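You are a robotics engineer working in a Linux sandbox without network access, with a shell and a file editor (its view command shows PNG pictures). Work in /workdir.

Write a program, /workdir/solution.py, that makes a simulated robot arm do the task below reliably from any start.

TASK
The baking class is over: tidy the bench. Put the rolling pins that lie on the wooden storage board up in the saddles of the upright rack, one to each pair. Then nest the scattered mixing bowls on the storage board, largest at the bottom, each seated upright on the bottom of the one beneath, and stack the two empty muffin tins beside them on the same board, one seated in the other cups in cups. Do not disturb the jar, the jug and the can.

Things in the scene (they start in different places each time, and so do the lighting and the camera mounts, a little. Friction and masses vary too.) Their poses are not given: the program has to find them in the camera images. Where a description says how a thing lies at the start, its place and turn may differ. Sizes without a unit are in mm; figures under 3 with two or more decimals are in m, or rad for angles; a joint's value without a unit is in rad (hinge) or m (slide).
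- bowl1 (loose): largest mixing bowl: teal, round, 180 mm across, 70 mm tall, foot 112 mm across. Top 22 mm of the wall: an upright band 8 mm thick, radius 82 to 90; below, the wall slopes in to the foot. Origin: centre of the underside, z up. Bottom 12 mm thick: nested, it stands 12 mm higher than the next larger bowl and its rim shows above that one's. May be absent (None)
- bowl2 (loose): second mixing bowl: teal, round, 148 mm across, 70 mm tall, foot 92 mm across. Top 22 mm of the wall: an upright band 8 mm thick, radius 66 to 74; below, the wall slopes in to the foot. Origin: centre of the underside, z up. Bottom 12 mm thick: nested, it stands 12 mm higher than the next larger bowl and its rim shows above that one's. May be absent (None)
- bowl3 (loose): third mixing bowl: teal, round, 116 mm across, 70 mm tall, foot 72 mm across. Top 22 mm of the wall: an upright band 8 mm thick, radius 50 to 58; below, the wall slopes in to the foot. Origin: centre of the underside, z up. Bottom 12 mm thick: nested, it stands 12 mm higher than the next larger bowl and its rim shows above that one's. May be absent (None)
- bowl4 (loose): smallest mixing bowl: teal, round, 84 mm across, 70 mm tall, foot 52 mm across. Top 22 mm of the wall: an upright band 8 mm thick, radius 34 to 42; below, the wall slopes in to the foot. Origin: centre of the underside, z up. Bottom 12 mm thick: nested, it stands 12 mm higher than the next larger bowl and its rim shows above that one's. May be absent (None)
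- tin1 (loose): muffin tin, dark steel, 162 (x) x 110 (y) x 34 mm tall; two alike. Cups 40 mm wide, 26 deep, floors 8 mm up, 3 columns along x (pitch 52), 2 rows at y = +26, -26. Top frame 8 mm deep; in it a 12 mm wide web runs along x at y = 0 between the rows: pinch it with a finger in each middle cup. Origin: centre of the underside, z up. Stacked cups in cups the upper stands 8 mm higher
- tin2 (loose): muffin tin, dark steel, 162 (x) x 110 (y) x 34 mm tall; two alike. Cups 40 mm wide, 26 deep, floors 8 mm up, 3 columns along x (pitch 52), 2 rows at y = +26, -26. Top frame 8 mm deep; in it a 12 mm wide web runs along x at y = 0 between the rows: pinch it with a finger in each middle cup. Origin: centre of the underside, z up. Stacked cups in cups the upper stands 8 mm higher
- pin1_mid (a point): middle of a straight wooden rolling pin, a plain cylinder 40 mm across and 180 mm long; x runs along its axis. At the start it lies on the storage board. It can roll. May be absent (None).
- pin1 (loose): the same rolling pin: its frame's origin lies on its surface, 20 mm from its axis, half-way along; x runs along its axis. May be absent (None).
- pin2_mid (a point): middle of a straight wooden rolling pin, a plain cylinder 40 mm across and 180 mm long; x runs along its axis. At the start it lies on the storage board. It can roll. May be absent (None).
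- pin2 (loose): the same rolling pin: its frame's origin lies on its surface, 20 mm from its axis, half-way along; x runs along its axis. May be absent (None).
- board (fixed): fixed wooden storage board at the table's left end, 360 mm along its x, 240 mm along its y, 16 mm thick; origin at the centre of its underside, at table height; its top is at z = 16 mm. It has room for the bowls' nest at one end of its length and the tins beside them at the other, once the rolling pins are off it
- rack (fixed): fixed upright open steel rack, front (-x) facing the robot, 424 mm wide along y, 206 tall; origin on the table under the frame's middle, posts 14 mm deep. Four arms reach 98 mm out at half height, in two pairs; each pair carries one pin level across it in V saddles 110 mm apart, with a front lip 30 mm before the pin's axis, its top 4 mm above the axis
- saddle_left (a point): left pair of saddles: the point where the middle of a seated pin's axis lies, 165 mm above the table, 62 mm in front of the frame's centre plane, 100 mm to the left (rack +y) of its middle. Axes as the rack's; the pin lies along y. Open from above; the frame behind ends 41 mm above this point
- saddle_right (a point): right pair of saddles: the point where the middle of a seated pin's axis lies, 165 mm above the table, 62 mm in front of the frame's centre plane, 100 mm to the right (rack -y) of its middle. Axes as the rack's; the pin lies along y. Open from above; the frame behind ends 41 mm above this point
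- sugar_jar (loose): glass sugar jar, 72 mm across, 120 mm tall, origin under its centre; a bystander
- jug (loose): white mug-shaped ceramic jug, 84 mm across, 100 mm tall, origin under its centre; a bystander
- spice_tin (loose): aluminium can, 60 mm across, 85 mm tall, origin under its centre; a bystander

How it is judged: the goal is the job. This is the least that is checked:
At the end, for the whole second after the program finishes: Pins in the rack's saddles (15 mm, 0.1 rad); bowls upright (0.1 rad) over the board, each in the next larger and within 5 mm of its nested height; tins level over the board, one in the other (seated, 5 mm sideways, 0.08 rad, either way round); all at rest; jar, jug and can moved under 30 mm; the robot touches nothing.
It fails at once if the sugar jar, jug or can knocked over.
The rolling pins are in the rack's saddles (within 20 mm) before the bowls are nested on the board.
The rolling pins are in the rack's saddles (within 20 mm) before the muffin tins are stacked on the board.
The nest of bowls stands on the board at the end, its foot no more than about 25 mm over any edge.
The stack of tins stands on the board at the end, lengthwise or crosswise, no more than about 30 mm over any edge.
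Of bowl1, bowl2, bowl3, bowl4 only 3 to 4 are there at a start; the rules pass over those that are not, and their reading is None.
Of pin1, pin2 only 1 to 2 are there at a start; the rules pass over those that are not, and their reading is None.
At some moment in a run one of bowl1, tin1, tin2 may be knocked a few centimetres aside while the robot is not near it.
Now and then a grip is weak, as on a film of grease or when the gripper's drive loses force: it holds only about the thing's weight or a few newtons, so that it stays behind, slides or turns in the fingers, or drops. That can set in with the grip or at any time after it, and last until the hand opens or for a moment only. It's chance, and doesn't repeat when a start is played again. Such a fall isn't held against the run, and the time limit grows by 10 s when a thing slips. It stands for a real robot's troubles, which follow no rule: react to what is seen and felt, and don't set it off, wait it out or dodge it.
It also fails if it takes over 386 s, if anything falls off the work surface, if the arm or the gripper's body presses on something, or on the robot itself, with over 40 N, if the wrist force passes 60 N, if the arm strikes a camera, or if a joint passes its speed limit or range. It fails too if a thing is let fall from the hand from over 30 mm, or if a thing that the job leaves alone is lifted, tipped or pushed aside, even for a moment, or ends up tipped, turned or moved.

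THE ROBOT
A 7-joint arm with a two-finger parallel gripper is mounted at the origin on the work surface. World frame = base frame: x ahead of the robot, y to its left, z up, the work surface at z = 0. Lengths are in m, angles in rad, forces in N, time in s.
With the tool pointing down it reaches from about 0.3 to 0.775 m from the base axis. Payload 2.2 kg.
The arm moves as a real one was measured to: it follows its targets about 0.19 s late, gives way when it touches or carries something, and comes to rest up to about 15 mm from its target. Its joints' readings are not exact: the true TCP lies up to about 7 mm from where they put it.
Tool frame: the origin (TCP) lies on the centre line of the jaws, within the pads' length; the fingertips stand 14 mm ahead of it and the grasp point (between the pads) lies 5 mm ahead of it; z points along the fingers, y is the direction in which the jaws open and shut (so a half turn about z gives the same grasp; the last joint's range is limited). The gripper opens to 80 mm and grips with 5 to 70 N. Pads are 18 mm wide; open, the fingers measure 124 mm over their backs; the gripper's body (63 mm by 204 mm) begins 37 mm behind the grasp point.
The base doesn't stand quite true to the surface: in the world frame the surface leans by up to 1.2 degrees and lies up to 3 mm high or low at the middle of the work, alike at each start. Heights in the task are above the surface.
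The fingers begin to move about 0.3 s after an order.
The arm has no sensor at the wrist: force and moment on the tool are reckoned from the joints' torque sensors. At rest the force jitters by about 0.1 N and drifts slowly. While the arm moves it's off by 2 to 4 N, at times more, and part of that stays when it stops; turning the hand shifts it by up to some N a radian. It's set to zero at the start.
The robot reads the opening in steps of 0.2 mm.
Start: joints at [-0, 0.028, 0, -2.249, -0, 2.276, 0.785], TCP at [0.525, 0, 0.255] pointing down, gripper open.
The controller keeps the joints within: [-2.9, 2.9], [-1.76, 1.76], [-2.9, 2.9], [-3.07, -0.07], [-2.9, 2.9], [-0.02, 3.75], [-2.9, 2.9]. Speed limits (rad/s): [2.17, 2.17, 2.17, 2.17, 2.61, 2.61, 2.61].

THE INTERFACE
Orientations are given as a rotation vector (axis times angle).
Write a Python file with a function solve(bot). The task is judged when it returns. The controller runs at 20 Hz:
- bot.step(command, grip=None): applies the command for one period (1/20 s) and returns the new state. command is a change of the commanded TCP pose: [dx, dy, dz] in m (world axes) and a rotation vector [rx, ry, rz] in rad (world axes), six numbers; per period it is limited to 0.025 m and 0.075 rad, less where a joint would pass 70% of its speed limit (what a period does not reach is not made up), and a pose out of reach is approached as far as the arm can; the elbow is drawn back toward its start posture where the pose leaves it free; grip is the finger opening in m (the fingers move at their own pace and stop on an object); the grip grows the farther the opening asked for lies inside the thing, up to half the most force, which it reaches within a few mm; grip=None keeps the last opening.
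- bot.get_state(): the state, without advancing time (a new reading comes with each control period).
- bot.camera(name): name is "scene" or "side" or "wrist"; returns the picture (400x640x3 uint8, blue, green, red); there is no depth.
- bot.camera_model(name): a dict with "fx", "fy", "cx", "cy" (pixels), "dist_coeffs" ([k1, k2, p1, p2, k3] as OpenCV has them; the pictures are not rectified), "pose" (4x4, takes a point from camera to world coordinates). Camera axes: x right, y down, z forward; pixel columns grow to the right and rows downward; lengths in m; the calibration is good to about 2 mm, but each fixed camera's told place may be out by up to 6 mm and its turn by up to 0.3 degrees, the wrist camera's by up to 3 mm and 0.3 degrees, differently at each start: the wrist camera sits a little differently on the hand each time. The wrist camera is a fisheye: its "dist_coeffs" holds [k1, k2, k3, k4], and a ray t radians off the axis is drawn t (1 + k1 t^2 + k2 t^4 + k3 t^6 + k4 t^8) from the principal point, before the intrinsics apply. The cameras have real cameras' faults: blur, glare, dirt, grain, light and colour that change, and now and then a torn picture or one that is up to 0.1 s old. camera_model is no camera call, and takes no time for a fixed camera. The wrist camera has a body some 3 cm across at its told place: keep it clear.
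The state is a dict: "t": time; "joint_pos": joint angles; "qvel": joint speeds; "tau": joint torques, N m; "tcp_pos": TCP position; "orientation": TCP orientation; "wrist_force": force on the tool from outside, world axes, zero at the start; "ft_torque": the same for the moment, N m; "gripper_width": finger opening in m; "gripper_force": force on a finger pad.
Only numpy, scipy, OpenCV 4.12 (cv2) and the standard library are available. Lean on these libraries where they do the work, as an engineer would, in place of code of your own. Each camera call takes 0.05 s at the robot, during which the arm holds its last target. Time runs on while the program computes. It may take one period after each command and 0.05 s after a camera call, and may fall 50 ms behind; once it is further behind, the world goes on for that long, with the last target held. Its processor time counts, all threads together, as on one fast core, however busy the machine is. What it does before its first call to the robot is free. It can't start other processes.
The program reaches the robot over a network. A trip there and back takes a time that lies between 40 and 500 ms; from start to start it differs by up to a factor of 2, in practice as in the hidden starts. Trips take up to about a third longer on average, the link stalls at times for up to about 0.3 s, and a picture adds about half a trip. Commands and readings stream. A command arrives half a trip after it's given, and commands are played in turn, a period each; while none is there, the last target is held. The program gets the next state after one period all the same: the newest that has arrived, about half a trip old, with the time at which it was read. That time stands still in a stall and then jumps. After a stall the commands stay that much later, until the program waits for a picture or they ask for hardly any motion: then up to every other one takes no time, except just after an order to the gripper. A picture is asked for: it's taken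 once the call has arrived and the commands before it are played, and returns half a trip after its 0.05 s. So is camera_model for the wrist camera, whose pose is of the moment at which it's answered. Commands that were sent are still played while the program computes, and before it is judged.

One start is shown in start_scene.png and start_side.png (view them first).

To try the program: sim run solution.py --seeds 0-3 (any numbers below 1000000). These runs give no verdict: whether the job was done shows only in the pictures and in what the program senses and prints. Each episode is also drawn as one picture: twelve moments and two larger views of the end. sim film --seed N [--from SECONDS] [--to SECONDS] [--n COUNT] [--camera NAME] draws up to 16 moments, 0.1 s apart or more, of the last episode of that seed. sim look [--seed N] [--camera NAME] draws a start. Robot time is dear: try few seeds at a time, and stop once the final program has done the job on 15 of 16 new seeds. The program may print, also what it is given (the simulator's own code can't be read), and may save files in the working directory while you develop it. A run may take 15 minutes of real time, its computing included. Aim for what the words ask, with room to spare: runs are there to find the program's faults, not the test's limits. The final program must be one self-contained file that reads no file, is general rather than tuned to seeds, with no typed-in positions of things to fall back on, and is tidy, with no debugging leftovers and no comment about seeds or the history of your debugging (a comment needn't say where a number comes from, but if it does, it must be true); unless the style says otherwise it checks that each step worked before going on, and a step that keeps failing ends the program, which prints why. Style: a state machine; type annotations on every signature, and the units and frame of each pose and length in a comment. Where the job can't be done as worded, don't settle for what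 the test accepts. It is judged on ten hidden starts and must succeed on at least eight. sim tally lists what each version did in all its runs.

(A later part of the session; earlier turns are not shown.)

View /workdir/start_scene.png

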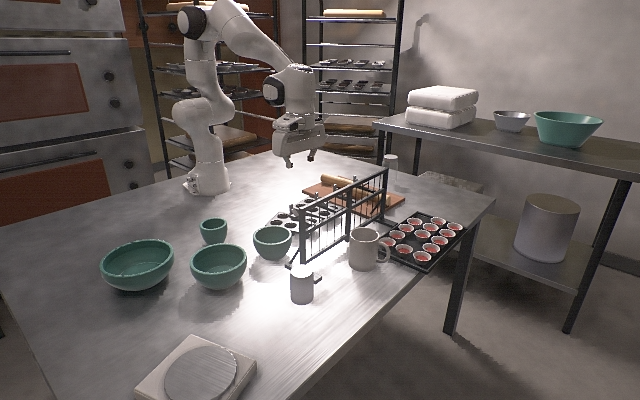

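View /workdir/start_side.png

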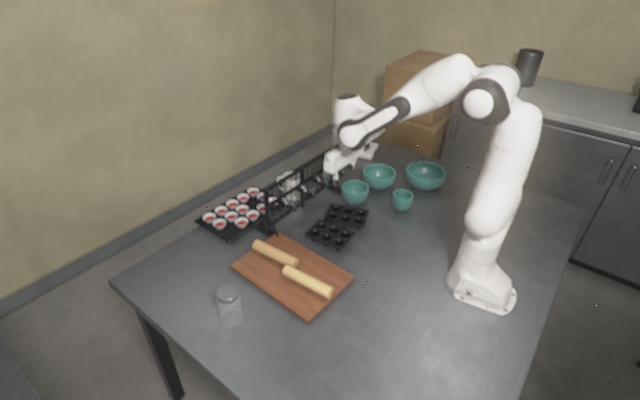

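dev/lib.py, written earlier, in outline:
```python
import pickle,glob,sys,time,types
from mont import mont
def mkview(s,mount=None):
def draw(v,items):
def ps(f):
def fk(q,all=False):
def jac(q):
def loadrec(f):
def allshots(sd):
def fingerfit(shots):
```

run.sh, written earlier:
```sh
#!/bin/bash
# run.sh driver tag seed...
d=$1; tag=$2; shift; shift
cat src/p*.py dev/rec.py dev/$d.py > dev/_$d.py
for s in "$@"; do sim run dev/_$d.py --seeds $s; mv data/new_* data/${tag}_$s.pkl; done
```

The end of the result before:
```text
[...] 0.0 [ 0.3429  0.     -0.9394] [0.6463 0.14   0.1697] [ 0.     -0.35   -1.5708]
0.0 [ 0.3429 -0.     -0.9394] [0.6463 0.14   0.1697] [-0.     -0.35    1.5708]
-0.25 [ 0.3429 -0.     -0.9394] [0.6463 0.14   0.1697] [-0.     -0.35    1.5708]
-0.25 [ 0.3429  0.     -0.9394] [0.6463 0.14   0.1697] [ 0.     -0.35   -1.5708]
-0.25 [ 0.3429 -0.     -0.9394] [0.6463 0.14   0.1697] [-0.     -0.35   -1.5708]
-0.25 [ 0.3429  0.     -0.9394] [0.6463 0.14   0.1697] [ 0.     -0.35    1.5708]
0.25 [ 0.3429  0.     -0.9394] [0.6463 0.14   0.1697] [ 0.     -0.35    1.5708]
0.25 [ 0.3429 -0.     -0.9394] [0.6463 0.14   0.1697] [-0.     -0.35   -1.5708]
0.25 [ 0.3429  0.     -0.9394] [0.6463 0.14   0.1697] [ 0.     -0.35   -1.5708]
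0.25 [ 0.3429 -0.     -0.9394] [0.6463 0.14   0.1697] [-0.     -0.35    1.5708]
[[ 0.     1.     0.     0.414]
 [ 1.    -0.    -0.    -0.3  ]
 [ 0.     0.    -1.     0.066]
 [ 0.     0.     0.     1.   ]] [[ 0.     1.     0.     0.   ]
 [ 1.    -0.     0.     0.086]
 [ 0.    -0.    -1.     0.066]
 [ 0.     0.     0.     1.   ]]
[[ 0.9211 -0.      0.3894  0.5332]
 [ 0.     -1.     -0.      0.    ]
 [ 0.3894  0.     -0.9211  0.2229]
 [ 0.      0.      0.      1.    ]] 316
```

```bash
cd /workdir; time dev/run.sh full r 2
```

```text
seed 2: ran (217.13 s, 5.36 s of it while the program computed)
  peaks (forces smoothed over 0.04 s; joint_speed as a share of its limit): {'wrist_N': 9.4, 'joint_speed': 0.46}
  printed:
    fingers [-0.001   0.0002 -0.0005] 0.5968818537381767
       cand pin [0.414 0.325] 0.89 True
       cand pin [0.407 0.322] 0.78 True
       cand pin [0.429 0.329] 0.68 True
       cand tin [ 0.463 -0.031] 0.83 True
       cand tin [0.47  0.123] 0.81 True
       cand tin [ 0.439 -0.003] 0.59 True
       cand tin [0.496 0.098] 0.58 True
       cand tin [ 0.491 -0.007] 0.57 True
       cand tin [0.444 0.097] 0.56 True
       cand tin [ 0.435 -0.054] 0.56 True
       cand tin [ 0.486 -0.059] 0.55 True
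       cand 180 mm bowl [ 0.621 -0.368] 0.86 True
       cand 148 mm bowl [ 0.409 -0.397] 0.82 True
       cand 116 mm bowl [ 0.44  -0.189] 0.89 True
       cand 84 mm bowl [ 0.592 -0.168] 0.86 True
       byst 0.62 [ 0.72  -0.237]
       byst 0.48 [0.539 0.572]
     14.2 s  found 1 pins, 4 bowls and 2 tins
       14.2 grip pin [414.1 324.5 41.2 0.0 -0.2 3454.4 0.2 0.0]
       22.4 measure pin (414.7,325.9,37.0) yaw 0.312 tilt 0.056 q 0.92 s 1.00
       22.4 grip pin [413.9 325.5 40.9 -0.1 0.3 3454.2 1.9 0.0]
       29.9 closed pin [39.1 35.0 0.6 0.3 -1.2 -0.6 -0.4 0.0 -2.8 -0.2 0.3]
       31.3 place pin [650.3 142.7 168.6 4.1 -350.0 1583.2 1.3]
       39.7 down pin [1.0 1.6 0.2 2.1 0.3 -4.9 -0.1 -7.2 -0.7 6.5 39.1]
       44.5 measure pin (651.3,141.5,170.8) yaw 1.577 tilt 0.027 q 0.85 s 1.00
     44.5 s  the pin is in place
       44.5 grip 180 mm [547.0 -325.4 65.8 -0.0 -0.3 1047.2 0.0 0.0]
       48.1 measure 180 mm (622.4,-367.7,-0.0) yaw 0.000 tilt 0.003 q 0.80 s 1.00
       48.1 grip 180 mm [547.8 -324.4 66.1 -0.3 -0.2 1047.2 0.0 0.0]
       56.4 closed 180 mm [8.1 33.9 1.0 -0.2 0.4 -2.2 -2.5 -0.2 -0.5 1.8 1.6]
       57.7 hold 180 mm (623.7,-367.6,9.4) yaw -0.011 tilt 0.046 q 0.46 s 0.17 [-0.3 -0.7 -0.0 -38.0 36.4 9.0]
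       57.7 place 180 mm [504.5 397.6 82.3 -15.0 48.6 1056.0 0.0]
       64.7 hold 180 mm (578.6,344.7,125.4) yaw -0.008 tilt 0.022 q 0.47 s 0.17 [-0.1 0.1 0.0 -1.5 -3.6 2.5]
       68.5 down 180 mm [1.0 -0.4 1.0 7.1 2.5 -6.6 0.6 -0.9 1.5 2.2 7.9]
       72.3 measure 180 mm (574.6,351.7,15.8) yaw 0.000 tilt 0.014 q 0.89 s 0.97
     72.3 s  the 180 mm bowl is in place
       72.3 grip 148 mm [374.0 -336.1 73.0 -0.3 0.1 523.6 0.0 0.0]
       76.7 measure 148 mm (409.3,-396.2,-0.6) yaw -0.000 tilt 0.010 q 0.81 s 1.00
       76.7 grip 148 mm [374.8 -335.1 72.9 -0.1 0.1 523.6 0.0 0.0]
       85.3 closed 148 mm [7.7 34.5 0.5 -0.3 1.4 -3.7 -4.5 0.0 0.1 1.1 -0.8]
       86.8 hold 148 mm (407.4,-393.0,13.2) yaw 0.013 tilt 0.023 q 0.58 s 0.25 [0.4 -1.8 0.3 -8.0 -20.4 -13.0]
       86.8 place 148 mm [525.8 400.6 102.7 17.6 -14.2 772.5 0.1]
       93.2 hold 148 mm (575.0,341.8,98.1) yaw 0.253 tilt 0.013 q 0.56 s 0.25 [0.0 -0.2 -0.5 1.6 1.7 -1.0]
       93.2 nest 180 mm (573.9,352.5,15.9) yaw 0.000 tilt 0.001 q 0.78 s 0.45 [-0.7 0.1 -0.2 -0.2 -0.2 0.0]
       97.6 down 148 mm [1.0 0.8 2.4 -0.1 4.9 -5.4 0.9 -0.9 1.5 3.2 7.7]
       101.4 measure 148 mm (577.6,352.6,29.0) yaw 0.000 tilt 0.015 q 0.90 s 1.00
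    101.4 s  the 148 mm bowl is in place
       101.4 grip 116 mm [402.0 -151.3 72.4 -0.5 -0.2 785.4 0.0 0.0]
       105.1 measure 116 mm (440.4,-189.0,-0.0) yaw 0.000 tilt 0.003 q 0.85 s 1.00
       105.1 grip 116 mm [402.4 -151.0 73.0 0.1 0.0 785.4 0.0 0.0]
       110.8 closed 116 mm [7.9 37.0 1.3 0.0 -0.1 3.5 -4.1 -2.2 -0.6 1.2 0.3]
       112.3 hold 116 mm (440.6,-193.8,9.3) yaw -0.026 tilt 0.012 q 0.56 s 0.46 [-1.7 -1.3 -0.0 2.6 -10.9 38.6]
       112.3 place 116 mm [542.1 392.1 112.9 9.5 -13.5 821.8 0.0]
       117.6 hold 116 mm (576.9,344.0,113.2) yaw 0.001 tilt 0.023 q 0.56 s 0.45 [-0.0 -0.1 -0.1 -7.0 -7.1 0.1]
       117.6 nest 180 mm (574.6,352.0,16.1) yaw 0.000 tilt 0.001 q 0.75 s 0.55 [0.0 -0.3 0.0 -0.1 -0.3 0.1]
       122.0 down 116 mm [1.0 0.9 1.6 0.7 3.6 -5.1 0.2 -1.3 1.2 5.0 7.9]
       125.8 measure 116 mm (581.1,353.6,41.2) yaw 0.000 tilt 0.015 q 0.92 s 1.00
    125.8 s  the 116 mm bowl is in place
       125.8 grip 84 mm  [555.6 -158.2 72.7 -0.4 0.2 1309.0 0.5 0.0]
       129.4 measure 84 mm  (593.3,-165.3,1.8) yaw -0.000 tilt 0.008 q 0.80 s 1.00
       129.4 grip 84 mm  [556.4 -156.5 73.4 -0.2 -0.1 1309.0 0.5 0.0]
       136.9 closed 84 mm  [9.1 33.2 -1.1 0.4 -0.3 0.2 0.2 0.0 -0.9 1.7 0.3]
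       138.3 hold 84 mm  (595.4,-168.0,10.5) yaw 0.001 tilt 0.016 q 0.55 s 0.47 [0.1 -0.7 0.1 5.3 -14.6 -1.5]
       138.3 place 84 mm  [544.9 363.3 124.9 12.9 -8.7 1307.5 0.0]
       144.8 hold 84 mm  (580.9,347.2,123.0) yaw 0.003 tilt 0.023 q 0.55 s 0.47 [0.1 -0.4 -0.8 1.4 -13.8 -1.2]
       144.8 nest 180 mm (574.5,352.1,15.8) yaw 0.000 tilt 0.001 q 0.79 s 0.65 [-0.1 -0.2 -0.3 -0.1 -0.2 0.0]
       152.2 down 84 mm  [1.0 -1.9 -1.2 1.2 -0.2 -0.2 -0.2 -2.4 1.2 4.0 9.1]
       156.2 measure 84 mm  (584.1,356.7,53.3) yaw -0.000 tilt 0.033 q 0.80 s 1.00
    156.2 s  the 84 mm bowl is in place
       156.2 grip tin [462.8 -30.5 34.0 -0.3 -0.2 -82.7 0.2 0.0]
       159.2 measure tin (462.7,-30.5,-0.4) yaw 3.058 tilt 0.008 q 0.80 s 1.00
       159.2 grip tin [462.7 -30.3 33.7 -0.3 -0.3 -84.0 0.2 0.0]
       166.9 closed tin [11.6 35.0 0.2 0.1 -1.2 -0.1 1.1 0.1 -0.3 -0.1 -0.1]
       168.4 hold tin (464.4,-30.6,9.3) yaw 3.058 tilt 0.010 q 0.64 s 0.47 [0.0 -0.1 -0.4 -6.2 -3.9 0.1]
       168.4 place tin [389.1 294.2 48.5 6.0 -2.9 0.1 1.5]
       172.3 hold tin (385.8,286.8,34.8) yaw 3.138 tilt 0.007 q 0.60 s 0.47 [0.1 0.2 -0.0 1.5 1.2 0.5]
       175.6 down tin [1.0 1.7 1.4 0.1 1.8 -3.0 0.2 -1.6 -1.2 2.6 11.6]
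       179.3 measure tin (390.2,295.2,14.7) yaw 0.002 tilt 0.007 q 0.78 s 1.00
    179.3 s  the tin is in place
       179.3 grip tin [469.6 123.4 33.3 -0.7 -0.4 13.6 0.5 0.0]
       181.7 measure tin (443.3,157.2,0.8) yaw 0.012 tilt 0.011 q 0.71 s 1.00
       181.7 grip tin [442.8 157.2 34.0 0.2 -0.7 3155.3 1.0 0.0]
       186.5 measure tin (442.2,158.9,0.7) yaw 0.013 tilt 0.006 q 0.69 s 1.00
       186.5 grip tin [442.6 158.8 34.2 -0.0 0.3 3154.6 1.0 0.0]
       195.1 closed tin [11.6 35.0 0.1 0.1 0.0 2.1 -1.6 -0.7 -3.5 1.2 -0.1]
       196.7 hold tin (441.8,159.3,14.7) yaw 0.011 tilt 0.002 q 0.55 s 0.48 [0.0 0.1 0.0 3.7 3.1 4.4]
       196.7 place tin [390.5 295.1 58.1 5.9 -4.7 3146.8 1.2]
       199.6 hold tin (385.3,288.3,71.9) yaw 0.006 tilt 0.007 q 0.61 s 0.48 [0.2 0.0 -0.3 3.4 -2.8 -2.4]
       207.0 down tin [1.0 -0.1 0.1 6.3 1.1 0.0 -0.2 -4.5 -0.1 0.1 11.6]
       211.0 measure tin (393.4,297.8,21.8) yaw 0.002 tilt 0.013 q 0.77 s 1.00
    211.0 s  the tin is in place
    215.6 s  the bench is tidy
seed 2 drawn, picture: /workdir/pics/film_10_2.png
1 run

real	3m39.297s
user	0m0.043s
sys	0m0.022s
```

```bash
cd /workdir; cat > dev/notes.py <<'E'
from lib import *
d=pickle.load(open(sys.argv[1],'rb'));L=Lens(d['models']['wrist'][0]);ims=[]
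a,b=(float(sys.argv[2]),float(sys.argv[3])) if len(sys.argv)>3 else (0,999)
for n in d['extra']['notes']:
    if not a<=n['t']<=b or (len(sys.argv)>4 and n['tag'] not in sys.argv[4:]): continue
    v=View(d['shots'][n['shot']]['im'],L,n['cam']);v.usable=np.unpackbits(n['usable']).reshape(560,900)
    th=Thing('',Kind[n['kind']],n['start'],n['radius'])
    im=draw(v,[] if n['pose'] is None else [(th.shape,n['pose'])])[50:510,60:840];im=cv2.resize(im,(624,368),interpolation=cv2.INTER_AREA)
    cv2.putText(im,f"{n['t']:.1f} {n['tag']}",(5,20),0,.7,(0,255,255),2);ims.append(im)
mont(ims[:15],3)
E
python3 dev/notes.py data/r_2.pkl 40 220 hold measure; python3 dev/notes.py data/r_2.pkl 84 220 hold measure; cp m.png m0.png;  python3 dev/notes.py data/r_2.pkl 156 220
```

View /workdir/pics/film_10_2.png

View /workdir/m0.png

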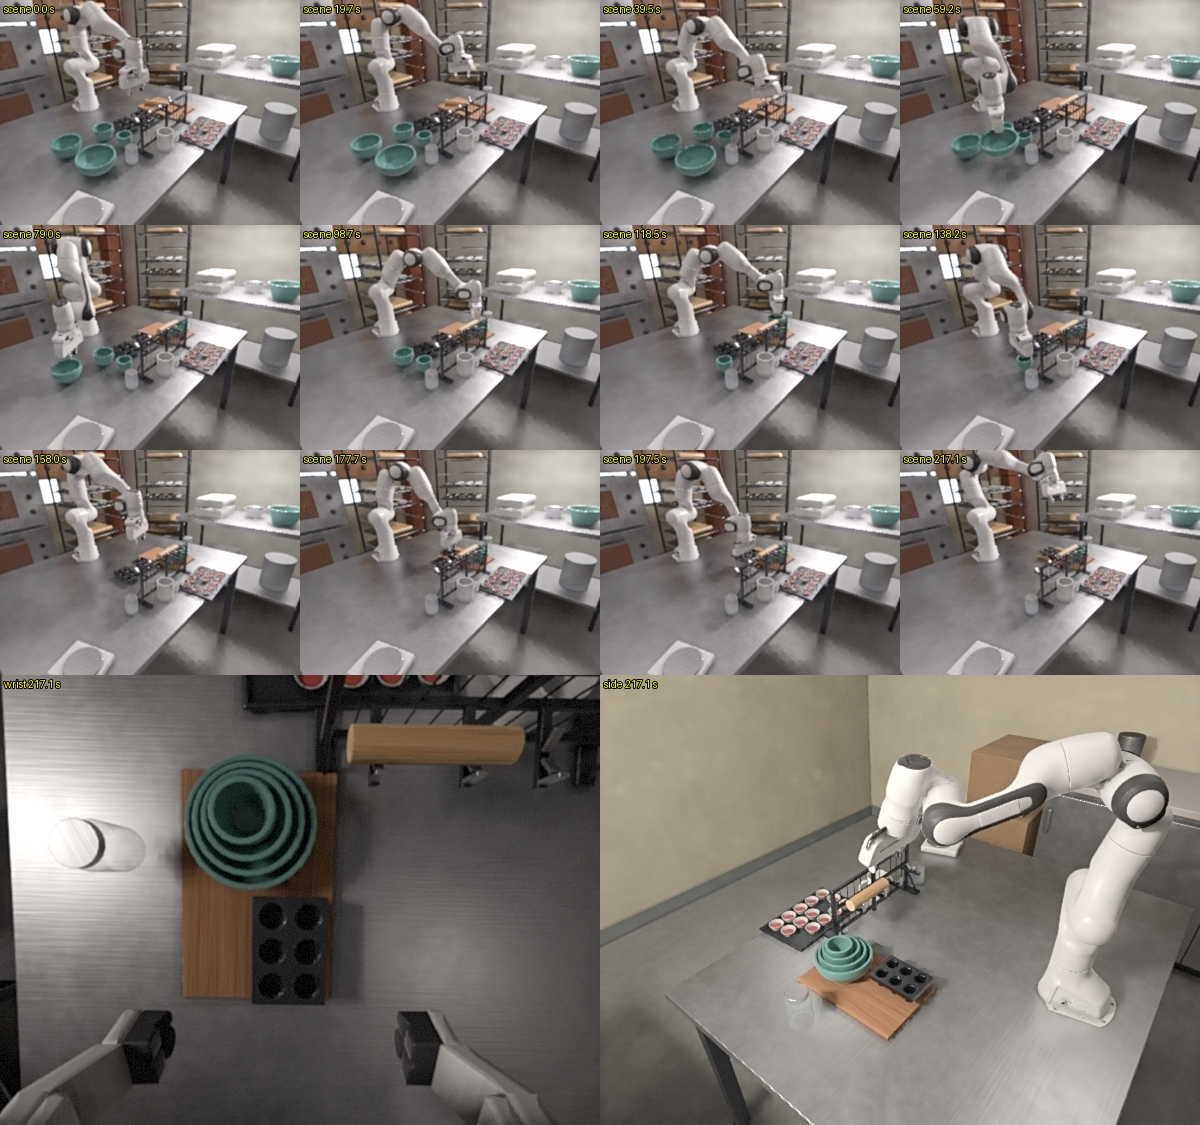

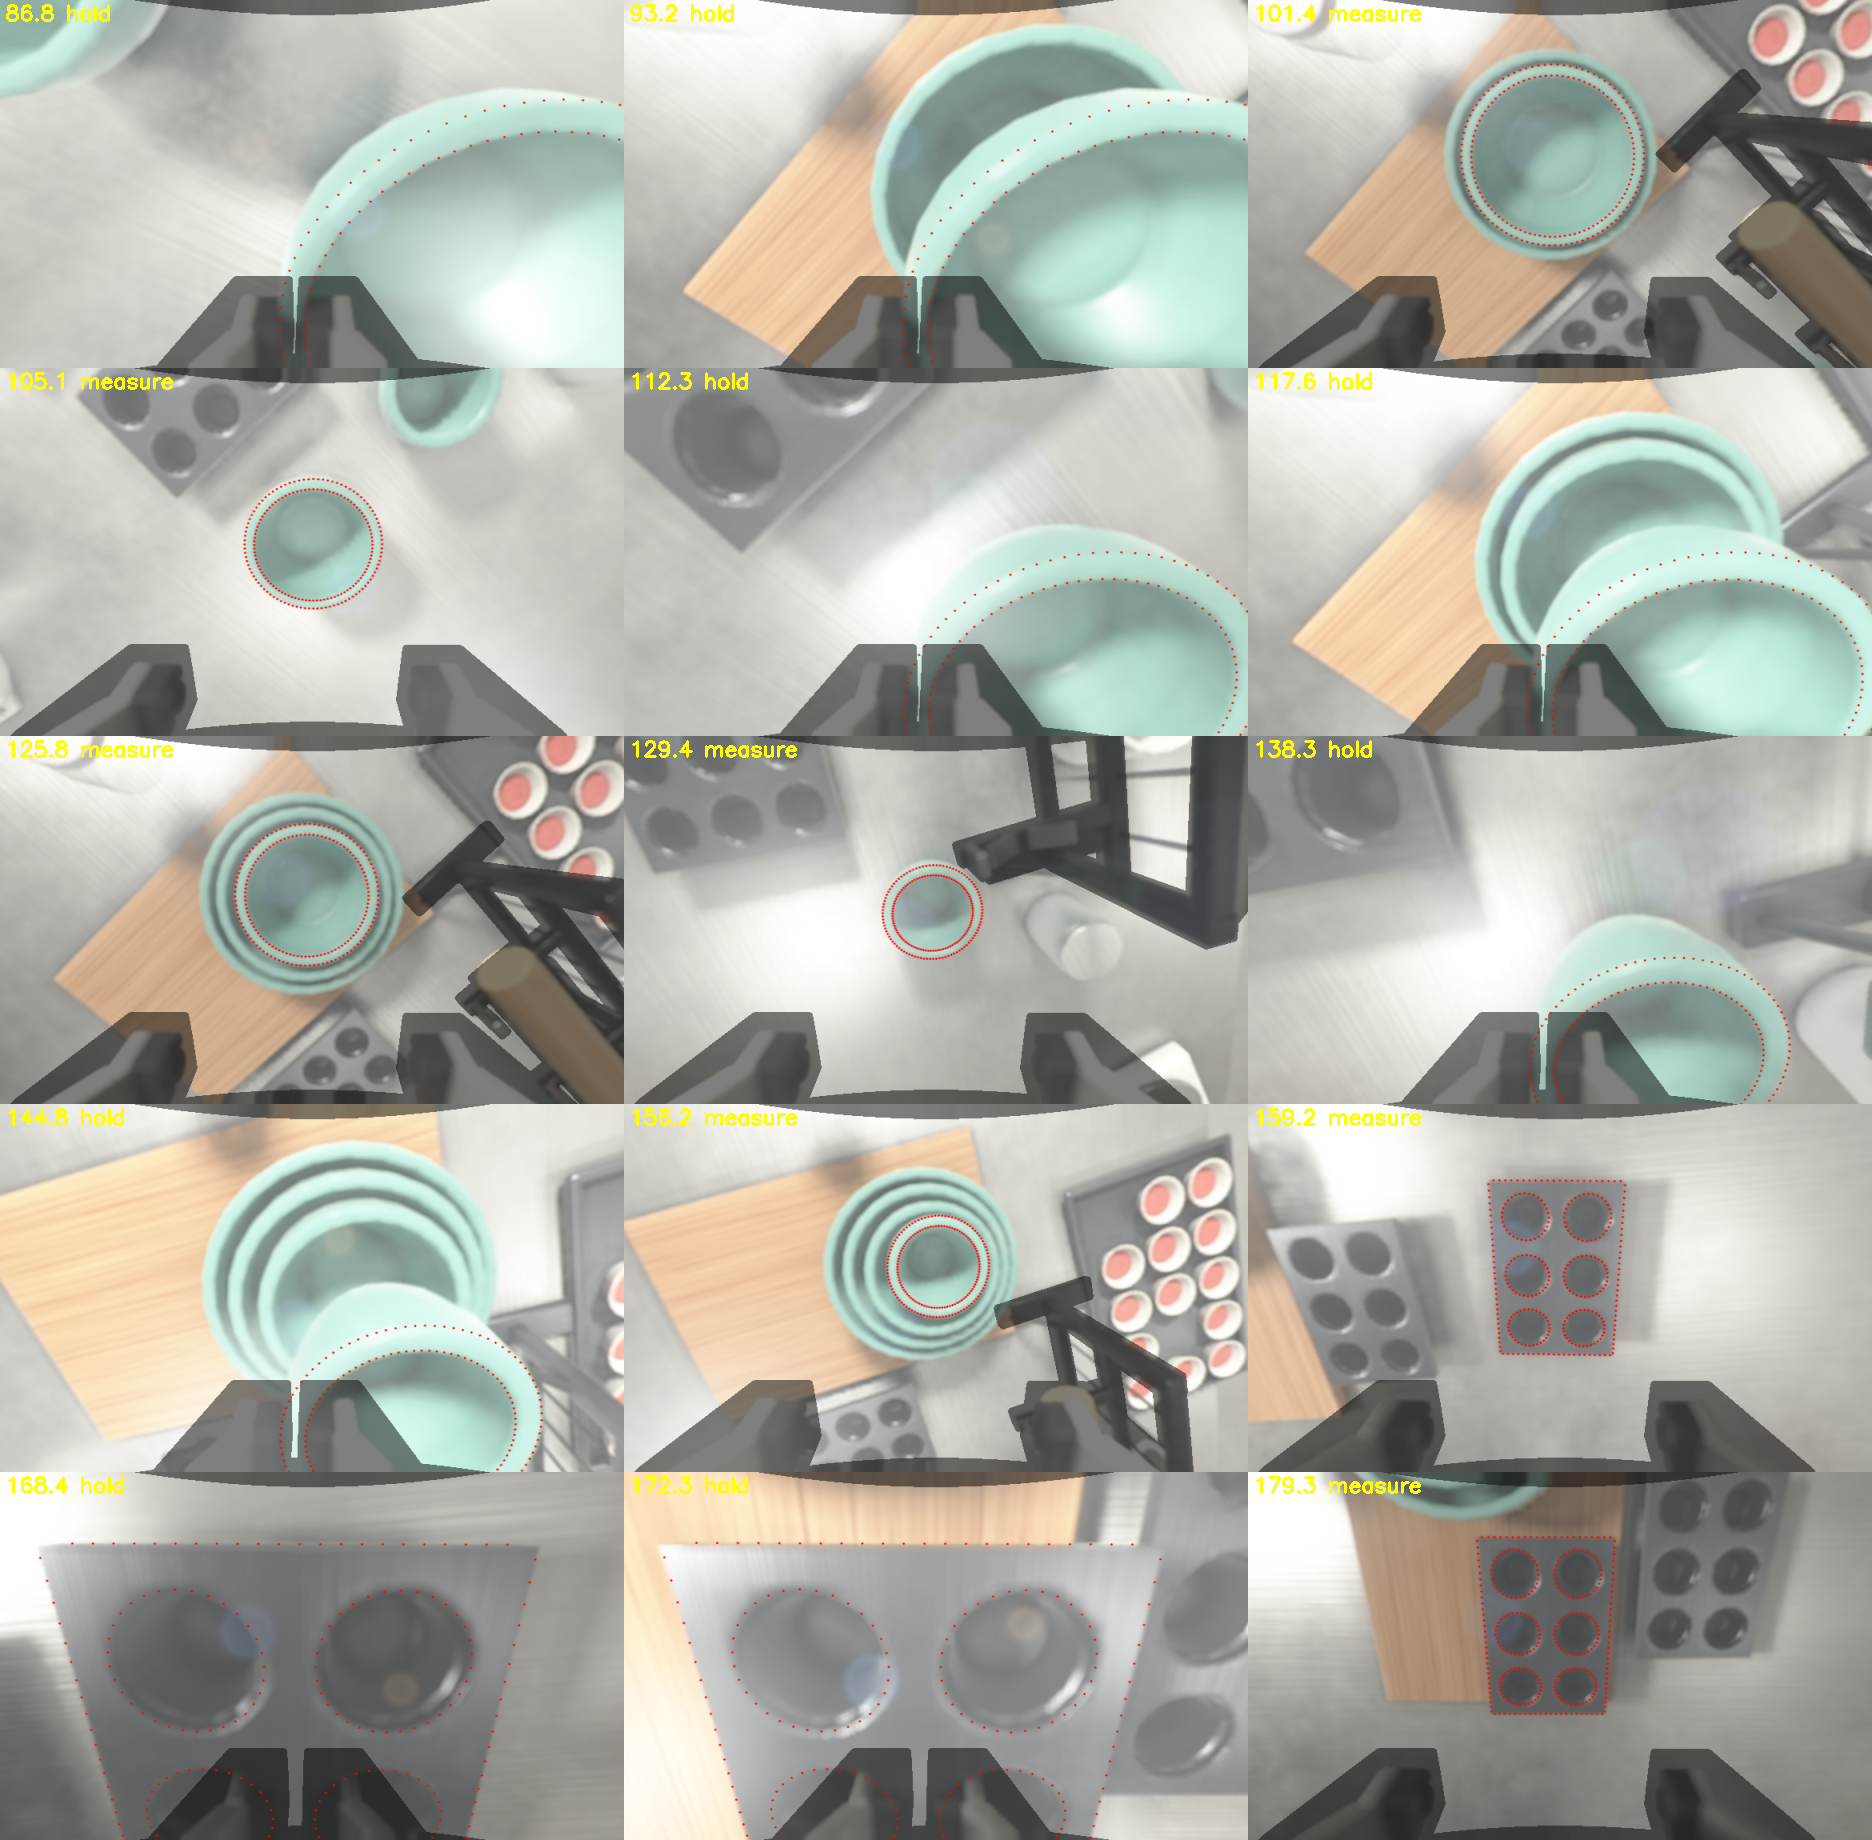

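```bash
cd /workdir; cat > dev/tr.py <<'E'
from lib import *
d=pickle.load(open(sys.argv[1],'rb'));L=d['log']
for a,b in zip(sys.argv[2::2],sys.argv[3::2]):
  print()
  for k,(g,o,s) in enumerate(L):
    if float(a)<=s['t']<=float(b) and g is not None and k%2==0:
        P=tool_pose(s['joint_pos']+JOINT_OFFSETS)
        print(f"{s['t']:.2f} z {P[2,3]*1e3:.1f}",(difference(P,g[0])*1e3).round(1),(g[1][:3]*1e3).round(1),s['wrist_force'].round(1),s['ft_torque'].round(2),f"{o*1e3:.0f} {s['gripper_width']*1e3:.1f} {s['gripper_force']:.0f}")
E
python3 dev/tr.py data/r_2.pkl 66.3 70.2 204 208.3 149.8 153.2
```

```text

66.31 z 99.0 [ 0.4  0.3  2.7 -3.1  8.3 -2.2] [5.1 6.2 5.7] [ 0.9  1.2 -2.4] [0.02 0.08 0.11] 0 7.7 35
66.41 z 97.2 [ 0.5  0.4  0.9 -2.6  7.6 -1.8] [5.  6.1 5.8] [-0.5  0.9 -1.8] [ 0.01 -0.    0.03] 0 7.7 35
66.51 z 97.3 [ 0.7  0.7  0.9 -1.6  6.  -1.4] [5.  6.1 5.7] [-0.2  0.6 -1.5] [0.03 0.01 0.04] 0 7.7 35
66.61 z 97.3 [ 1.   0.9  1.7 -0.8  4.6 -1.1] [5.  6.1 5.7] [-0.3  0.9 -1.5] [0.01 0.03 0.05] 0 7.7 35
66.71 z 97.4 [ 1.2  1.1  3.3 -0.2  3.1 -0.7] [4.6 5.7 5.7] [-0.2  1.2 -2.1] [0.04 0.06 0.07] 0 7.7 35
66.81 z 97.4 [ 1.4  1.3  4.8  0.3  2.  -0.5] [4.2 5.4 5.7] [-0.4  1.2 -2.6] [0.06 0.1  0.07] 0 7.7 35
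66.91 z 97.3 [ 1.5  1.3  6.3  0.4  1.6 -0.4] [3.9 5.1 5.7] [-0.5  1.3 -2.7] [0.06 0.1  0.06] 0 7.7 35
67.00 z 97.1 [ 1.5  1.3  7.5  0.5  0.9 -0.3] [3.7 5.  5.7] [-0.5  1.8 -2.2] [0.03 0.06 0.09] 0 7.7 35
67.11 z 96.2 [ 1.1  0.9  8.1  0.5  0.1 -0.1] [3.5 4.8 5.7] [-0.4  2.1 -3. ] [0.05 0.11 0.1 ] 0 7.7 35
67.21 z 95.1 [ 0.5  0.4  8.5  0.3 -0.3 -0. ] [3.5 4.7 5.7] [ 0.5  1.6 -2.6] [0.04 0.13 0.11] 0 7.7 35
67.31 z 94.2 [ 0.1  0.1  9.1  0.4 -1.2  0.3] [3.5 4.8 5.7] [ 0.5  1.6 -1.1] [-0.    0.06  0.14] 0 7.7 35
67.41 z 93.9 [-0.1  0.2 10.3  0.7 -2.5  0.5] [3.6 4.8 5.7] [ 0.5  1.4 -0.9] [-0.04  0.08  0.1 ] 0 7.7 35
67.51 z 93.5 [-0.2  0.3 11.5  0.7 -3.4  0.3] [3.6 4.7 5.7] [-0.6  1.3 -0.6] [-0.04  0.05  0.05] 0 7.7 35
67.62 z 93.2 [-0.3  0.4 12.6  0.9 -4.3  0.2] [3.7 4.6 5.7] [-0.6  0.8  0.2] [-0.07  0.02  0.03] 0 7.7 35
67.71 z 92.8 [-0.4  0.5 13.7  0.9 -4.9 -0. ] [3.8 4.5 5.7] [-0.7  1.3  1. ] [-0.14  0.    0.04] 0 7.7 35
67.82 z 92.4 [-0.3  0.6 14.8  1.  -5.5 -0.4] [3.8 4.4 5.7] [-1.5  1.7  2. ] [-0.2  -0.08  0.02] 0 7.7 35
67.91 z 92.1 [-0.3  0.7 16.   1.1 -5.9 -0.6] [3.9 4.3 5.7] [-1.5  1.5  2.5] [-0.21 -0.09  0.01] 0 7.7 35
68.02 z 91.6 [-0.3  0.7 17.1  1.3 -6.2 -0.7] [3.9 4.2 5.7] [-1.2  1.6  2.5] [-0.21 -0.05  0.04] 0 7.7 35
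68.11 z 91.2 [-0.3  0.8 18.1  1.5 -6.4 -0.6] [4.  4.  5.7] [-1.3  1.6  3.5] [-0.25 -0.09  0.02] 0 7.9 35
68.21 z 90.6 [-0.3  0.8 -0.3  1.7 -6.5 -0.3] [4.1 3.9 5.7] [-1.7  1.7  3.9] [-0.26 -0.13  0.02] 0 7.9 35
68.31 z 90.0 [-0.4  0.9 -0.9  1.9 -6.4 -0. ] [4.1 3.9 5.7] [-1.7  1.1  4.4] [-0.24 -0.14 -0.01] 0 7.9 35
68.41 z 89.3 [-0.5  0.9 -1.6  2.2 -6.3  0.4] [4.1 3.9 5.7] [-1.3  1.6  3.9] [-0.2  -0.09  0.03] 0 7.9 36
68.51 z 90.4 [ 0.2  1.  -0.5  3.2 -8.   0.3] [4.1 3.9 5.7] [-0.6  0.8  2.3] [-0.38 -0.11 -0.02] 23 7.9 35
68.59 z 92.7 [  1.6   0.7   1.8   5.2 -11.   -1.7] [4.1 3.9 5.7] [-0.5  1.3  0.9] [-0.19 -0.03  0.03] 23 7.7 35
68.70 z 93.1 [  2.1   0.3   2.2   7.4 -10.2  -1.1] [4.1 3.9 5.7] [-0.6  2.1  0.6] [-0.16 -0.05  0.1 ] 23 7.7 35
68.81 z 93.1 [ 2.1  0.3  2.2  8.  -9.8 -0.8] [4.1 3.9 5.7] [-0.8  1.9  0.8] [-0.19 -0.03  0.07] 23 7.7 35
68.91 z 93.1 [ 2.1  0.3  2.2  8.3 -9.6 -0.8] [4.1 3.9 5.7] [-0.7  1.4  0.5] [-0.16 -0.02  0.05] 23 7.7 35
69.00 z 93.1 [ 2.1  0.3  2.2  8.7 -9.3 -0.6] [4.1 3.9 5.7] [-0.4  1.3 -0.6] [-0.04  0.06  0.07] 23 10.6 0
69.10 z 93.1 [ 2.   0.3  2.2  9.1 -8.9 -0.1] [4.1 3.9 5.7] [ 0.2  1.  -0.1] [-0.08  0.01  0.08] 23 19.3 0
69.21 z 93.1 [ 2.2  0.1  2.2  9.  -9.   0.1] [4.1 3.9 5.7] [ 0.6  1.4 -0.2] [-0.07  0.01  0.11] 23 22.7 0
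69.29 z 93.1 [ 2.3 -0.1  2.2  9.  -9.   0. ] [4.1 3.9 5.7] [ 0.4  1.3 -0.1] [-0.08 -0.01  0.1 ] 23 23.0 0
69.40 z 93.1 [ 2.4 -0.2  2.2  9.  -9.   0. ] [4.1 3.9 5.7] [-0.3  1.1  0.2] [-0.08 -0.05  0.05] 23 23.0 0
69.50 z 93.1 [ 2.4 -0.2  0.5  9.  -9.   0. ] [3.  4.  4.8] [-0.4  1.   0.3] [-0.09 -0.06  0.04] 23 23.0 0
69.61 z 93.0 [ 2.4 -0.1 -5.9  9.  -8.9  0.1] [2.4 4.  4.3] [-0.5  1.2  0. ] [-0.08 -0.07  0.04] 23 23.0 0
69.67 z 93.0 [  2.3  -0.1 -13.9   9.   -8.9   0.1] [2.1 4.  4.5] [-0.6  1.2  0.1] [-0.09 -0.07  0.06] 23 23.0 0
69.82 z 93.0 [  2.2   0.1 -21.9   8.6  -9.1   0.5] [2. 4. 5.] [-0.3  0.9  0.2] [-0.09 -0.05  0.04] 23 23.0 0
69.91 z 93.5 [  2.1   0.4 -29.5   8.8  -9.9   1.2] [1.6 3.9 4.9] [-1.   1.  -0.1] [-0.08 -0.08  0.03] 23 23.0 0
70.00 z 95.7 [  2.    0.8 -34.6   8.3 -10.    1.9] [1.2 3.7 4.7] [ 0.1  0.4 -0.9] [-0.04 -0.    0.04] 23 23.0 0
70.11 z 102.0 [  2.    1.  -31.7   7.   -9.2   2.3] [0.9 3.6 4.6] [-0.3  1.7 -1. ] [-0.07  0.01  0.09] 23 23.0 0
70.20 z 109.9 [  2.2   1.2 -24.    6.   -8.6   2.4] [0.7 3.4 4.7] [-1.   1.5  0.5] [-0.11 -0.09  0.04] 23 23.0 0

204.05 z 86.1 [ 0.5  0.3 -1.7 -0.4  0.9 -0.5] [1.7 4.5 7.3] [-2.5  1.3 -1.8] [-0.1  -0.13  0.19] 0 11.6 35
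204.15 z 86.1 [ 0.5  0.3 -1.7 -0.4  0.9 -0.1] [1.6 4.4 7.6] [-2.5  1.5 -1.8] [-0.12 -0.12  0.19] 0 11.6 35
204.25 z 86.2 [ 0.5  0.4 -0.9 -0.4  0.8  0.1] [1.5 4.4 7.9] [-2.6  1.2 -2.2] [-0.13 -0.12  0.2 ] 0 11.6 35
204.35 z 86.3 [ 0.6  0.4  0.8 -0.3  0.6  0.2] [1.4 4.3 7.9] [-2.6  1.1 -2.3] [-0.13 -0.14  0.2 ] 0 11.6 35
204.45 z 86.6 [ 0.7  0.5  2.5 -0.   0.1  0.3] [1.3 4.2 7.9] [-3.   1.2 -2.3] [-0.14 -0.15  0.24] 0 11.6 35
204.55 z 86.7 [ 0.6  0.5  4.2  0.1 -0.1  0.2] [1.1 4.1 7.9] [-3.5  1.3 -1.9] [-0.12 -0.16  0.29] 0 11.6 35
204.64 z 86.5 [ 0.4  0.3  5.5  0.2 -0.3  0.2] [1.1 4.  7.9] [-3.7  1.9 -2.1] [-0.15 -0.17  0.29] 0 11.6 35
204.75 z 86.1 [-0.1 -0.   6.5  0.4 -0.7  0.2] [1.1 4.  7.9] [-2.8  1.4 -1.7] [-0.1  -0.13  0.22] 0 11.6 35
204.85 z 85.5 [-0.7 -0.4  7.5  0.6 -1.   0.1] [1.3 4.2 7.9] [-2.1  2.1 -2.2] [-0.18 -0.09  0.17] 0 11.6 35
204.96 z 85.0 [-1.3 -0.9  8.4  0.8 -1.4  0.1] [1.6 4.4 7.9] [-2.   1.5 -2.2] [-0.15 -0.1   0.17] 0 11.6 35
205.05 z 84.6 [-1.7 -1.2  9.5  1.  -1.8  0.1] [2.  4.6 7.9] [-2.1  1.5 -2.1] [-0.14 -0.1   0.17] 0 11.6 35
205.15 z 84.2 [-2.1 -1.4 10.6  1.2 -2.1  0. ] [2.4 4.9 7.9] [-2.8  1.3 -2.7] [-0.19 -0.12  0.22] 0 11.6 35
205.24 z 83.9 [-2.3 -1.6 11.9  1.4 -2.4  0. ] [2.8 5.2 7.9] [-2.2  1.8 -2.4] [-0.18 -0.09  0.17] 0 11.6 35
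205.35 z 83.2 [-2.3 -1.6 12.6  1.6 -2.6 -0. ] [3.2 5.5 7.9] [-2.   1.7 -2.6] [-0.19 -0.09  0.16] 0 11.6 35
205.45 z 81.9 [-2.5 -1.7 12.8  1.6 -2.5 -0. ] [3.7 5.8 7.9] [-1.5  0.9 -2.6] [-0.15 -0.07  0.11] 0 11.6 35
205.55 z 80.3 [-2.7 -1.9 12.8  1.4 -2.  -0.1] [4.1 6.1 7.9] [-1.5  1.6 -2.4] [-0.17 -0.07  0.12] 0 11.6 35
205.65 z 78.7 [-2.9 -2.1 12.6  1.1 -1.5 -0.1] [4.7 6.5 7.9] [-2.   1.6 -1.5] [-0.1  -0.1   0.18] 0 11.6 35
205.75 z 77.1 [-3.1 -2.3 12.5  0.9 -1.  -0.1] [5.3 7.  7.9] [-2.   1.1 -1.7] [-0.09 -0.11  0.17] 0 11.6 35
205.84 z 75.7 [-3.3 -2.4 12.6  0.7 -0.7 -0.2] [5.9 7.4 7.9] [-1.6  0.3 -0.9] [-0.03 -0.06  0.11] 0 11.6 35
205.95 z 74.9 [-2.8 -2.2 13.3  1.7 -2.2 -0.1] [6.4 7.8 7.9] [-2.2  0.4 -2. ] [-0.09 -0.14  0.17] 0 11.6 35
206.05 z 73.8 [-2.5 -2.  13.7  1.8 -2.1 -0.3] [6.8 8.1 7.9] [-3.5  0.3 -2.1] [-0.05 -0.21  0.25] 0 11.6 35
206.14 z 72.4 [-2.2 -1.6 13.9  1.9 -1.9 -0.2] [7.1 8.4 7.9] [-3.3  1.1 -1.4] [-0.04 -0.19  0.25] 0 11.6 35
206.25 z 70.7 [-1.7 -1.2 13.6  1.7 -1.3 -0.2] [7.4 8.6 7.9] [-3.7  1.5 -1.8] [-0.08 -0.22  0.28] 0 11.6 35
206.35 z 69.1 [-1.3 -0.8 13.5  1.4 -0.6 -0.2] [7.6 8.7 7.9] [-2.6  1.5 -1.6] [-0.07 -0.17  0.2 ] 0 11.6 35
206.43 z 67.7 [-0.9 -0.5 13.7  1.1 -0.  -0.2] [7.7 8.7 7.9] [-2.6  2.  -1.9] [-0.13 -0.17  0.22] 0 11.6 35
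206.55 z 65.7 [-0.8 -0.4 13.1  0.3  1.3 -0.3] [7.8 8.7 7.9] [-2.6  1.4 -1.9] [-0.11 -0.12  0.2 ] 0 11.6 35
206.65 z 64.0 [-0.7 -0.3 12.9  0.   1.8 -0.4] [8.  8.8 7.9] [-4.1  0.4  2. ] [-0.25  0.09  0.26] 0 11.6 38
206.75 z 64.1 [-0.4 -0.1  0.1  0.5  1.2 -0.3] [8.1 8.8 7.9] [-4.3 -0.1  0.5] [-0.23  0.06  0.27] 0 11.6 37
206.84 z 64.0 [-0.3 -0.1  0.   0.5  1.  -0.2] [8.1 8.8 7.9] [-4.6 -0.4  1.9] [-0.29  0.15  0.26] 0 11.6 37
206.96 z 64.0 [-0.3 -0.   0.   0.8  0.5 -0.2] [8.1 8.8 7.9] [-4.7 -0.4  2.4] [-0.33  0.2   0.27] 0 11.6 38
207.04 z 64.3 [ 0.2  0.3  0.3  1.4 -0.5 -0.2] [8.1 8.8 7.9] [-2.2  1.3 -1.8] [-0.1  -0.08  0.17] 35 11.6 35
207.14 z 65.2 [ 1.5  1.1  1.2  3.  -2.8 -0.4] [8.1 8.8 7.9] [-2.4  1.6 -2.4] [-0.16 -0.12  0.21] 35 11.6 35
207.26 z 65.5 [ 2.   1.6  1.6  3.8 -3.9 -0.3] [8.1 8.8 7.9] [-3.   1.5 -2.1] [-0.2   0.02  0.2 ] 35 11.6 35
207.34 z 65.5 [ 1.9  1.6  1.6  3.8 -3.9 -0. ] [8.1 8.8 7.9] [-2.5  1.4 -1.9] [-0.13 -0.03  0.17] 35 11.6 35
207.45 z 65.5 [ 1.9  1.7  1.6  3.7 -3.9  0. ] [8.1 8.8 7.9] [-2.4  1.5 -1.9] [-0.16 -0.03  0.15] 35 11.6 35
207.55 z 65.8 [ 2.3  1.8  1.8  4.1 -4.5 -0.1] [8.1 8.8 7.9] [-2.6  1.2 -0.4] [-0.19 -0.06  0.19] 35 15.0 0
207.65 z 66.7 [ 3.6  2.6  2.7  5.8 -6.9 -0.3] [8.1 8.8 7.9] [-3.2  1.7 -0.4] [-0.19 -0.15  0.25] 35 24.0 0
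207.75 z 67.2 [ 4.4  3.1  3.3  6.8 -8.4 -0.4] [8.1 8.8 7.9] [-2.9  0.7  0.7] [-0.06 -0.14  0.23] 35 32.8 0
207.84 z 67.4 [ 4.6  3.3  3.4  7.  -8.7 -0.5] [8.1 8.8 7.9] [-3.1  0.8  0.2] [-0.12 -0.15  0.24] 35 34.6 0
207.95 z 67.4 [ 4.6  3.3  3.4  7.1 -8.7 -0.5] [8.1 8.8 7.9] [-3.2  0.7  0.3] [-0.11 -0.14  0.24] 35 34.9 0
208.05 z 67.4 [ 4.6  3.3  3.4  7.  -8.7 -0.5] [8.1 8.8 7.9] [-3.3  0.7  0.3] [-0.11 -0.14  0.24] 35 34.9 0
208.15 z 67.4 [ 4.6  3.3  1.7  7.  -8.7 -0.4] [6.1 7.4 6.4] [-3.1  0.7  0.3] [-0.11 -0.14  0.23] 35 34.9 0
208.23 z 67.4 [ 4.6  3.3 -4.6  7.  -8.7 -0.4] [4.9 6.6 5.6] [-3.2  0.7  0.2] [-0.11 -0.14  0.25] 35 34.9 0

149.88 z 138.5 [ 1.   0.6  1.2  3.5 -5.9  0.1] [-2.9  0.4  8. ] [-1.1  1.5 -0.5] [-0.16  0.04  0.08] 0 9.1 33
149.99 z 138.2 [ 0.7  0.4  2.4  3.1 -5.3  0.2] [-3.2  0.2  8. ] [-0.5  1.1 -1.1] [-0.13  0.09  0.07] 0 9.1 33
150.08 z 138.0 [ 0.5  0.3  3.7  2.8 -4.7  0.3] [-3.4  0.1  8. ] [-0.5  0.7 -1. ] [-0.11  0.09  0.03] 0 9.1 33
150.18 z 137.8 [ 0.4  0.2  5.   2.5 -4.4  0.3] [-3.4  0.1  8. ] [-1.2  0.9 -1. ] [-0.11  0.07  0.03] 0 9.1 33
150.28 z 137.7 [ 0.3  0.1  6.4  2.4 -4.2  0.2] [-3.3  0.2  8. ] [-1.1  0.9 -0.9] [-0.12  0.04  0.03] 0 9.1 33
150.39 z 137.2 [-0.1 -0.1  7.4  1.8 -3.3  0.2] [-3.4  0.2  8. ] [-0.9  1.3 -1.1] [-0.13  0.06  0.06] 0 9.1 33
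150.49 z 136.5 [-0.7 -0.5  8.2  0.9 -1.9  0.2] [-3.3  0.2  8. ] [-0.7  0.9 -1.3] [-0.1   0.1   0.03] 0 9.1 33
150.57 z 135.9 [-1.2 -0.8  9.1  0.  -0.6  0.1] [-3.   0.4  8. ] [ 0.4  1.  -0.9] [-0.13  0.12  0.07] 0 9.1 33
150.68 z 135.1 [-1.9 -1.3  9.8 -1.1  1.   0. ] [-2.5  0.7  8. ] [ 0.8  0.8 -0.9] [-0.11  0.14  0.08] 0 9.1 33
150.78 z 134.4 [-2.5 -1.6 10.6 -1.9  2.2 -0. ] [-2.  1.  8.] [-0.2  1.  -1.6] [-0.09  0.13  0.06] 0 9.1 33
150.88 z 133.7 [-3.1 -2.  11.4 -2.8  3.6 -0. ] [-1.4  1.4  8. ] [ 0.1  1.4 -1.6] [-0.11  0.14  0.1 ] 0 9.1 33
150.97 z 133.2 [-3.5 -2.3 12.4 -3.5  4.7 -0.1] [-0.7  1.8  8. ] [ 0.   1.5 -1.5] [-0.12  0.13  0.11] 0 9.1 33
151.08 z 132.7 [-4.  -2.5 13.4 -4.2  5.8 -0.1] [0.  2.3 8. ] [-0.1  1.2 -1.6] [-0.1   0.13  0.08] 0 9.1 33
151.18 z 132.2 [-4.2 -2.7 14.4 -4.6  6.6 -0.1] [0.8 2.8 8. ] [-0.9  1.5 -1.3] [-0.11  0.09  0.08] 0 9.1 33
151.28 z 131.1 [-4.5 -2.8 14.8 -5.4  8.  -0.1] [1.6 3.3 8. ] [-0.2  0.6 -0.8] [-0.1   0.07  0.04] 0 9.1 33
151.39 z 129.6 [-4.9 -3.1 14.8 -6.6 10.1 -0.1] [2.5 3.9 8. ] [-0.4  0.9 -0.5] [-0.12  0.04  0.06] 0 9.1 33
151.49 z 128.0 [-5.3 -3.4 14.7 -7.8 12.2 -0.1] [3.5 4.5 8. ] [-1.   0.7  0.1] [-0.12 -0.02  0.02] 0 9.1 33
151.58 z 126.6 [-5.6 -3.6 14.8 -8.8 14.  -0. ] [4.5 5.2 8. ] [-0.   0.5 -1.4] [-0.08  0.12  0.05] 0 9.1 33
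151.68 z 125.7 [-5.6 -3.4 15.4 -8.3 13.6  0.1] [5.6 5.9 8. ] [-0.4  1.3  0.3] [-0.2   0.12  0.08] 0 9.1 33
151.78 z 125.7 [-5.3 -3.2 16.9 -7.7 12.2  0.2] [6.6 6.4 8. ] [-0.6  1.7  0.3] [-0.23  0.18  0.12] 0 9.1 33
151.88 z 125.5 [-4.9 -3.  18.2 -6.4 10.   0.1] [7.3 6.9 8. ] [-0.3  1.3  1.2] [-0.23  0.27  0.1 ] 0 9.1 33
151.98 z 125.4 [-4.2 -2.5 -0.  -4.7  7.1  0.1] [8.1 7.3 8. ] [-1.1  1.   1.8] [-0.29  0.29  0.08] 0 9.1 33
152.08 z 125.3 [-3.3 -2.1 -0.1 -2.8  3.9 -0. ] [8.1 7.3 8. ] [-2.1 -0.6  2.2] [-0.24  0.33 -0.06] 0 9.1 33
152.19 z 125.3 [-2.3 -1.4 -0.2 -0.8  0.8 -0.1] [8.1 7.3 8. ] [-1.9  1.   4. ] [-0.37  0.33  0.06] 0 9.1 33
152.28 z 125.2 [-1.5 -0.9 -0.2  0.5 -1.2 -0.2] [8.1 7.3 8. ] [-2.6  1.3  4.4] [-0.41  0.35  0.09] 23 9.1 33
152.38 z 126.0 [-0.2 -0.3  0.6  2.2 -4.  -0.4] [8.1 7.3 8. ] [-0.8  1.8 -1.4] [-0.15  0.09  0.11] 23 9.1 33
152.48 z 128.2 [ 1.7  0.8  2.8  5.3 -8.3 -0.5] [8.1 7.3 8. ] [-1.   1.4 -0.5] [-0.14  0.03  0.06] 23 9.1 33
152.58 z 129.5 [  2.9   1.5   4.1   7.2 -10.7  -0.5] [8.1 7.3 8. ] [ 0.1  1.7 -1.1] [-0.12  0.12  0.12] 23 9.1 33
152.68 z 129.8 [  3.1   1.7   4.4   7.7 -11.3  -0.4] [8.1 7.3 8. ] [-0.1  1.7 -1. ] [-0.16  0.11  0.12] 23 9.1 33
152.78 z 129.8 [  3.1   1.7   4.4   7.7 -11.3  -0.4] [8.1 7.3 8. ] [-0.2  1.4 -0.1] [-0.16  0.08  0.1 ] 23 10.8 0
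152.88 z 130.1 [  3.4   1.8   4.7   8.1 -11.9  -0.4] [8.1 7.3 8. ] [-0.6  1.6  0.2] [-0.18  0.03  0.09] 23 19.2 0
152.98 z 130.4 [  3.6   2.    5.    8.4 -12.5  -0.3] [8.1 7.3 8. ] [-0.4  1.6  0.2] [-0.16  0.04  0.1 ] 23 22.5 0
153.08 z 130.5 [  3.7   2.1   5.    8.5 -12.7  -0.3] [8.1 7.3 8. ] [0.  1.5 0.1] [-0.16  0.07  0.11] 23 23.0 0
153.18 z 130.5 [  3.7   2.1   5.    8.4 -12.7  -0.3] [8.1 7.3 8. ] [0.1 1.4 0.1] [-0.16  0.06  0.09] 23 23.0 0
```

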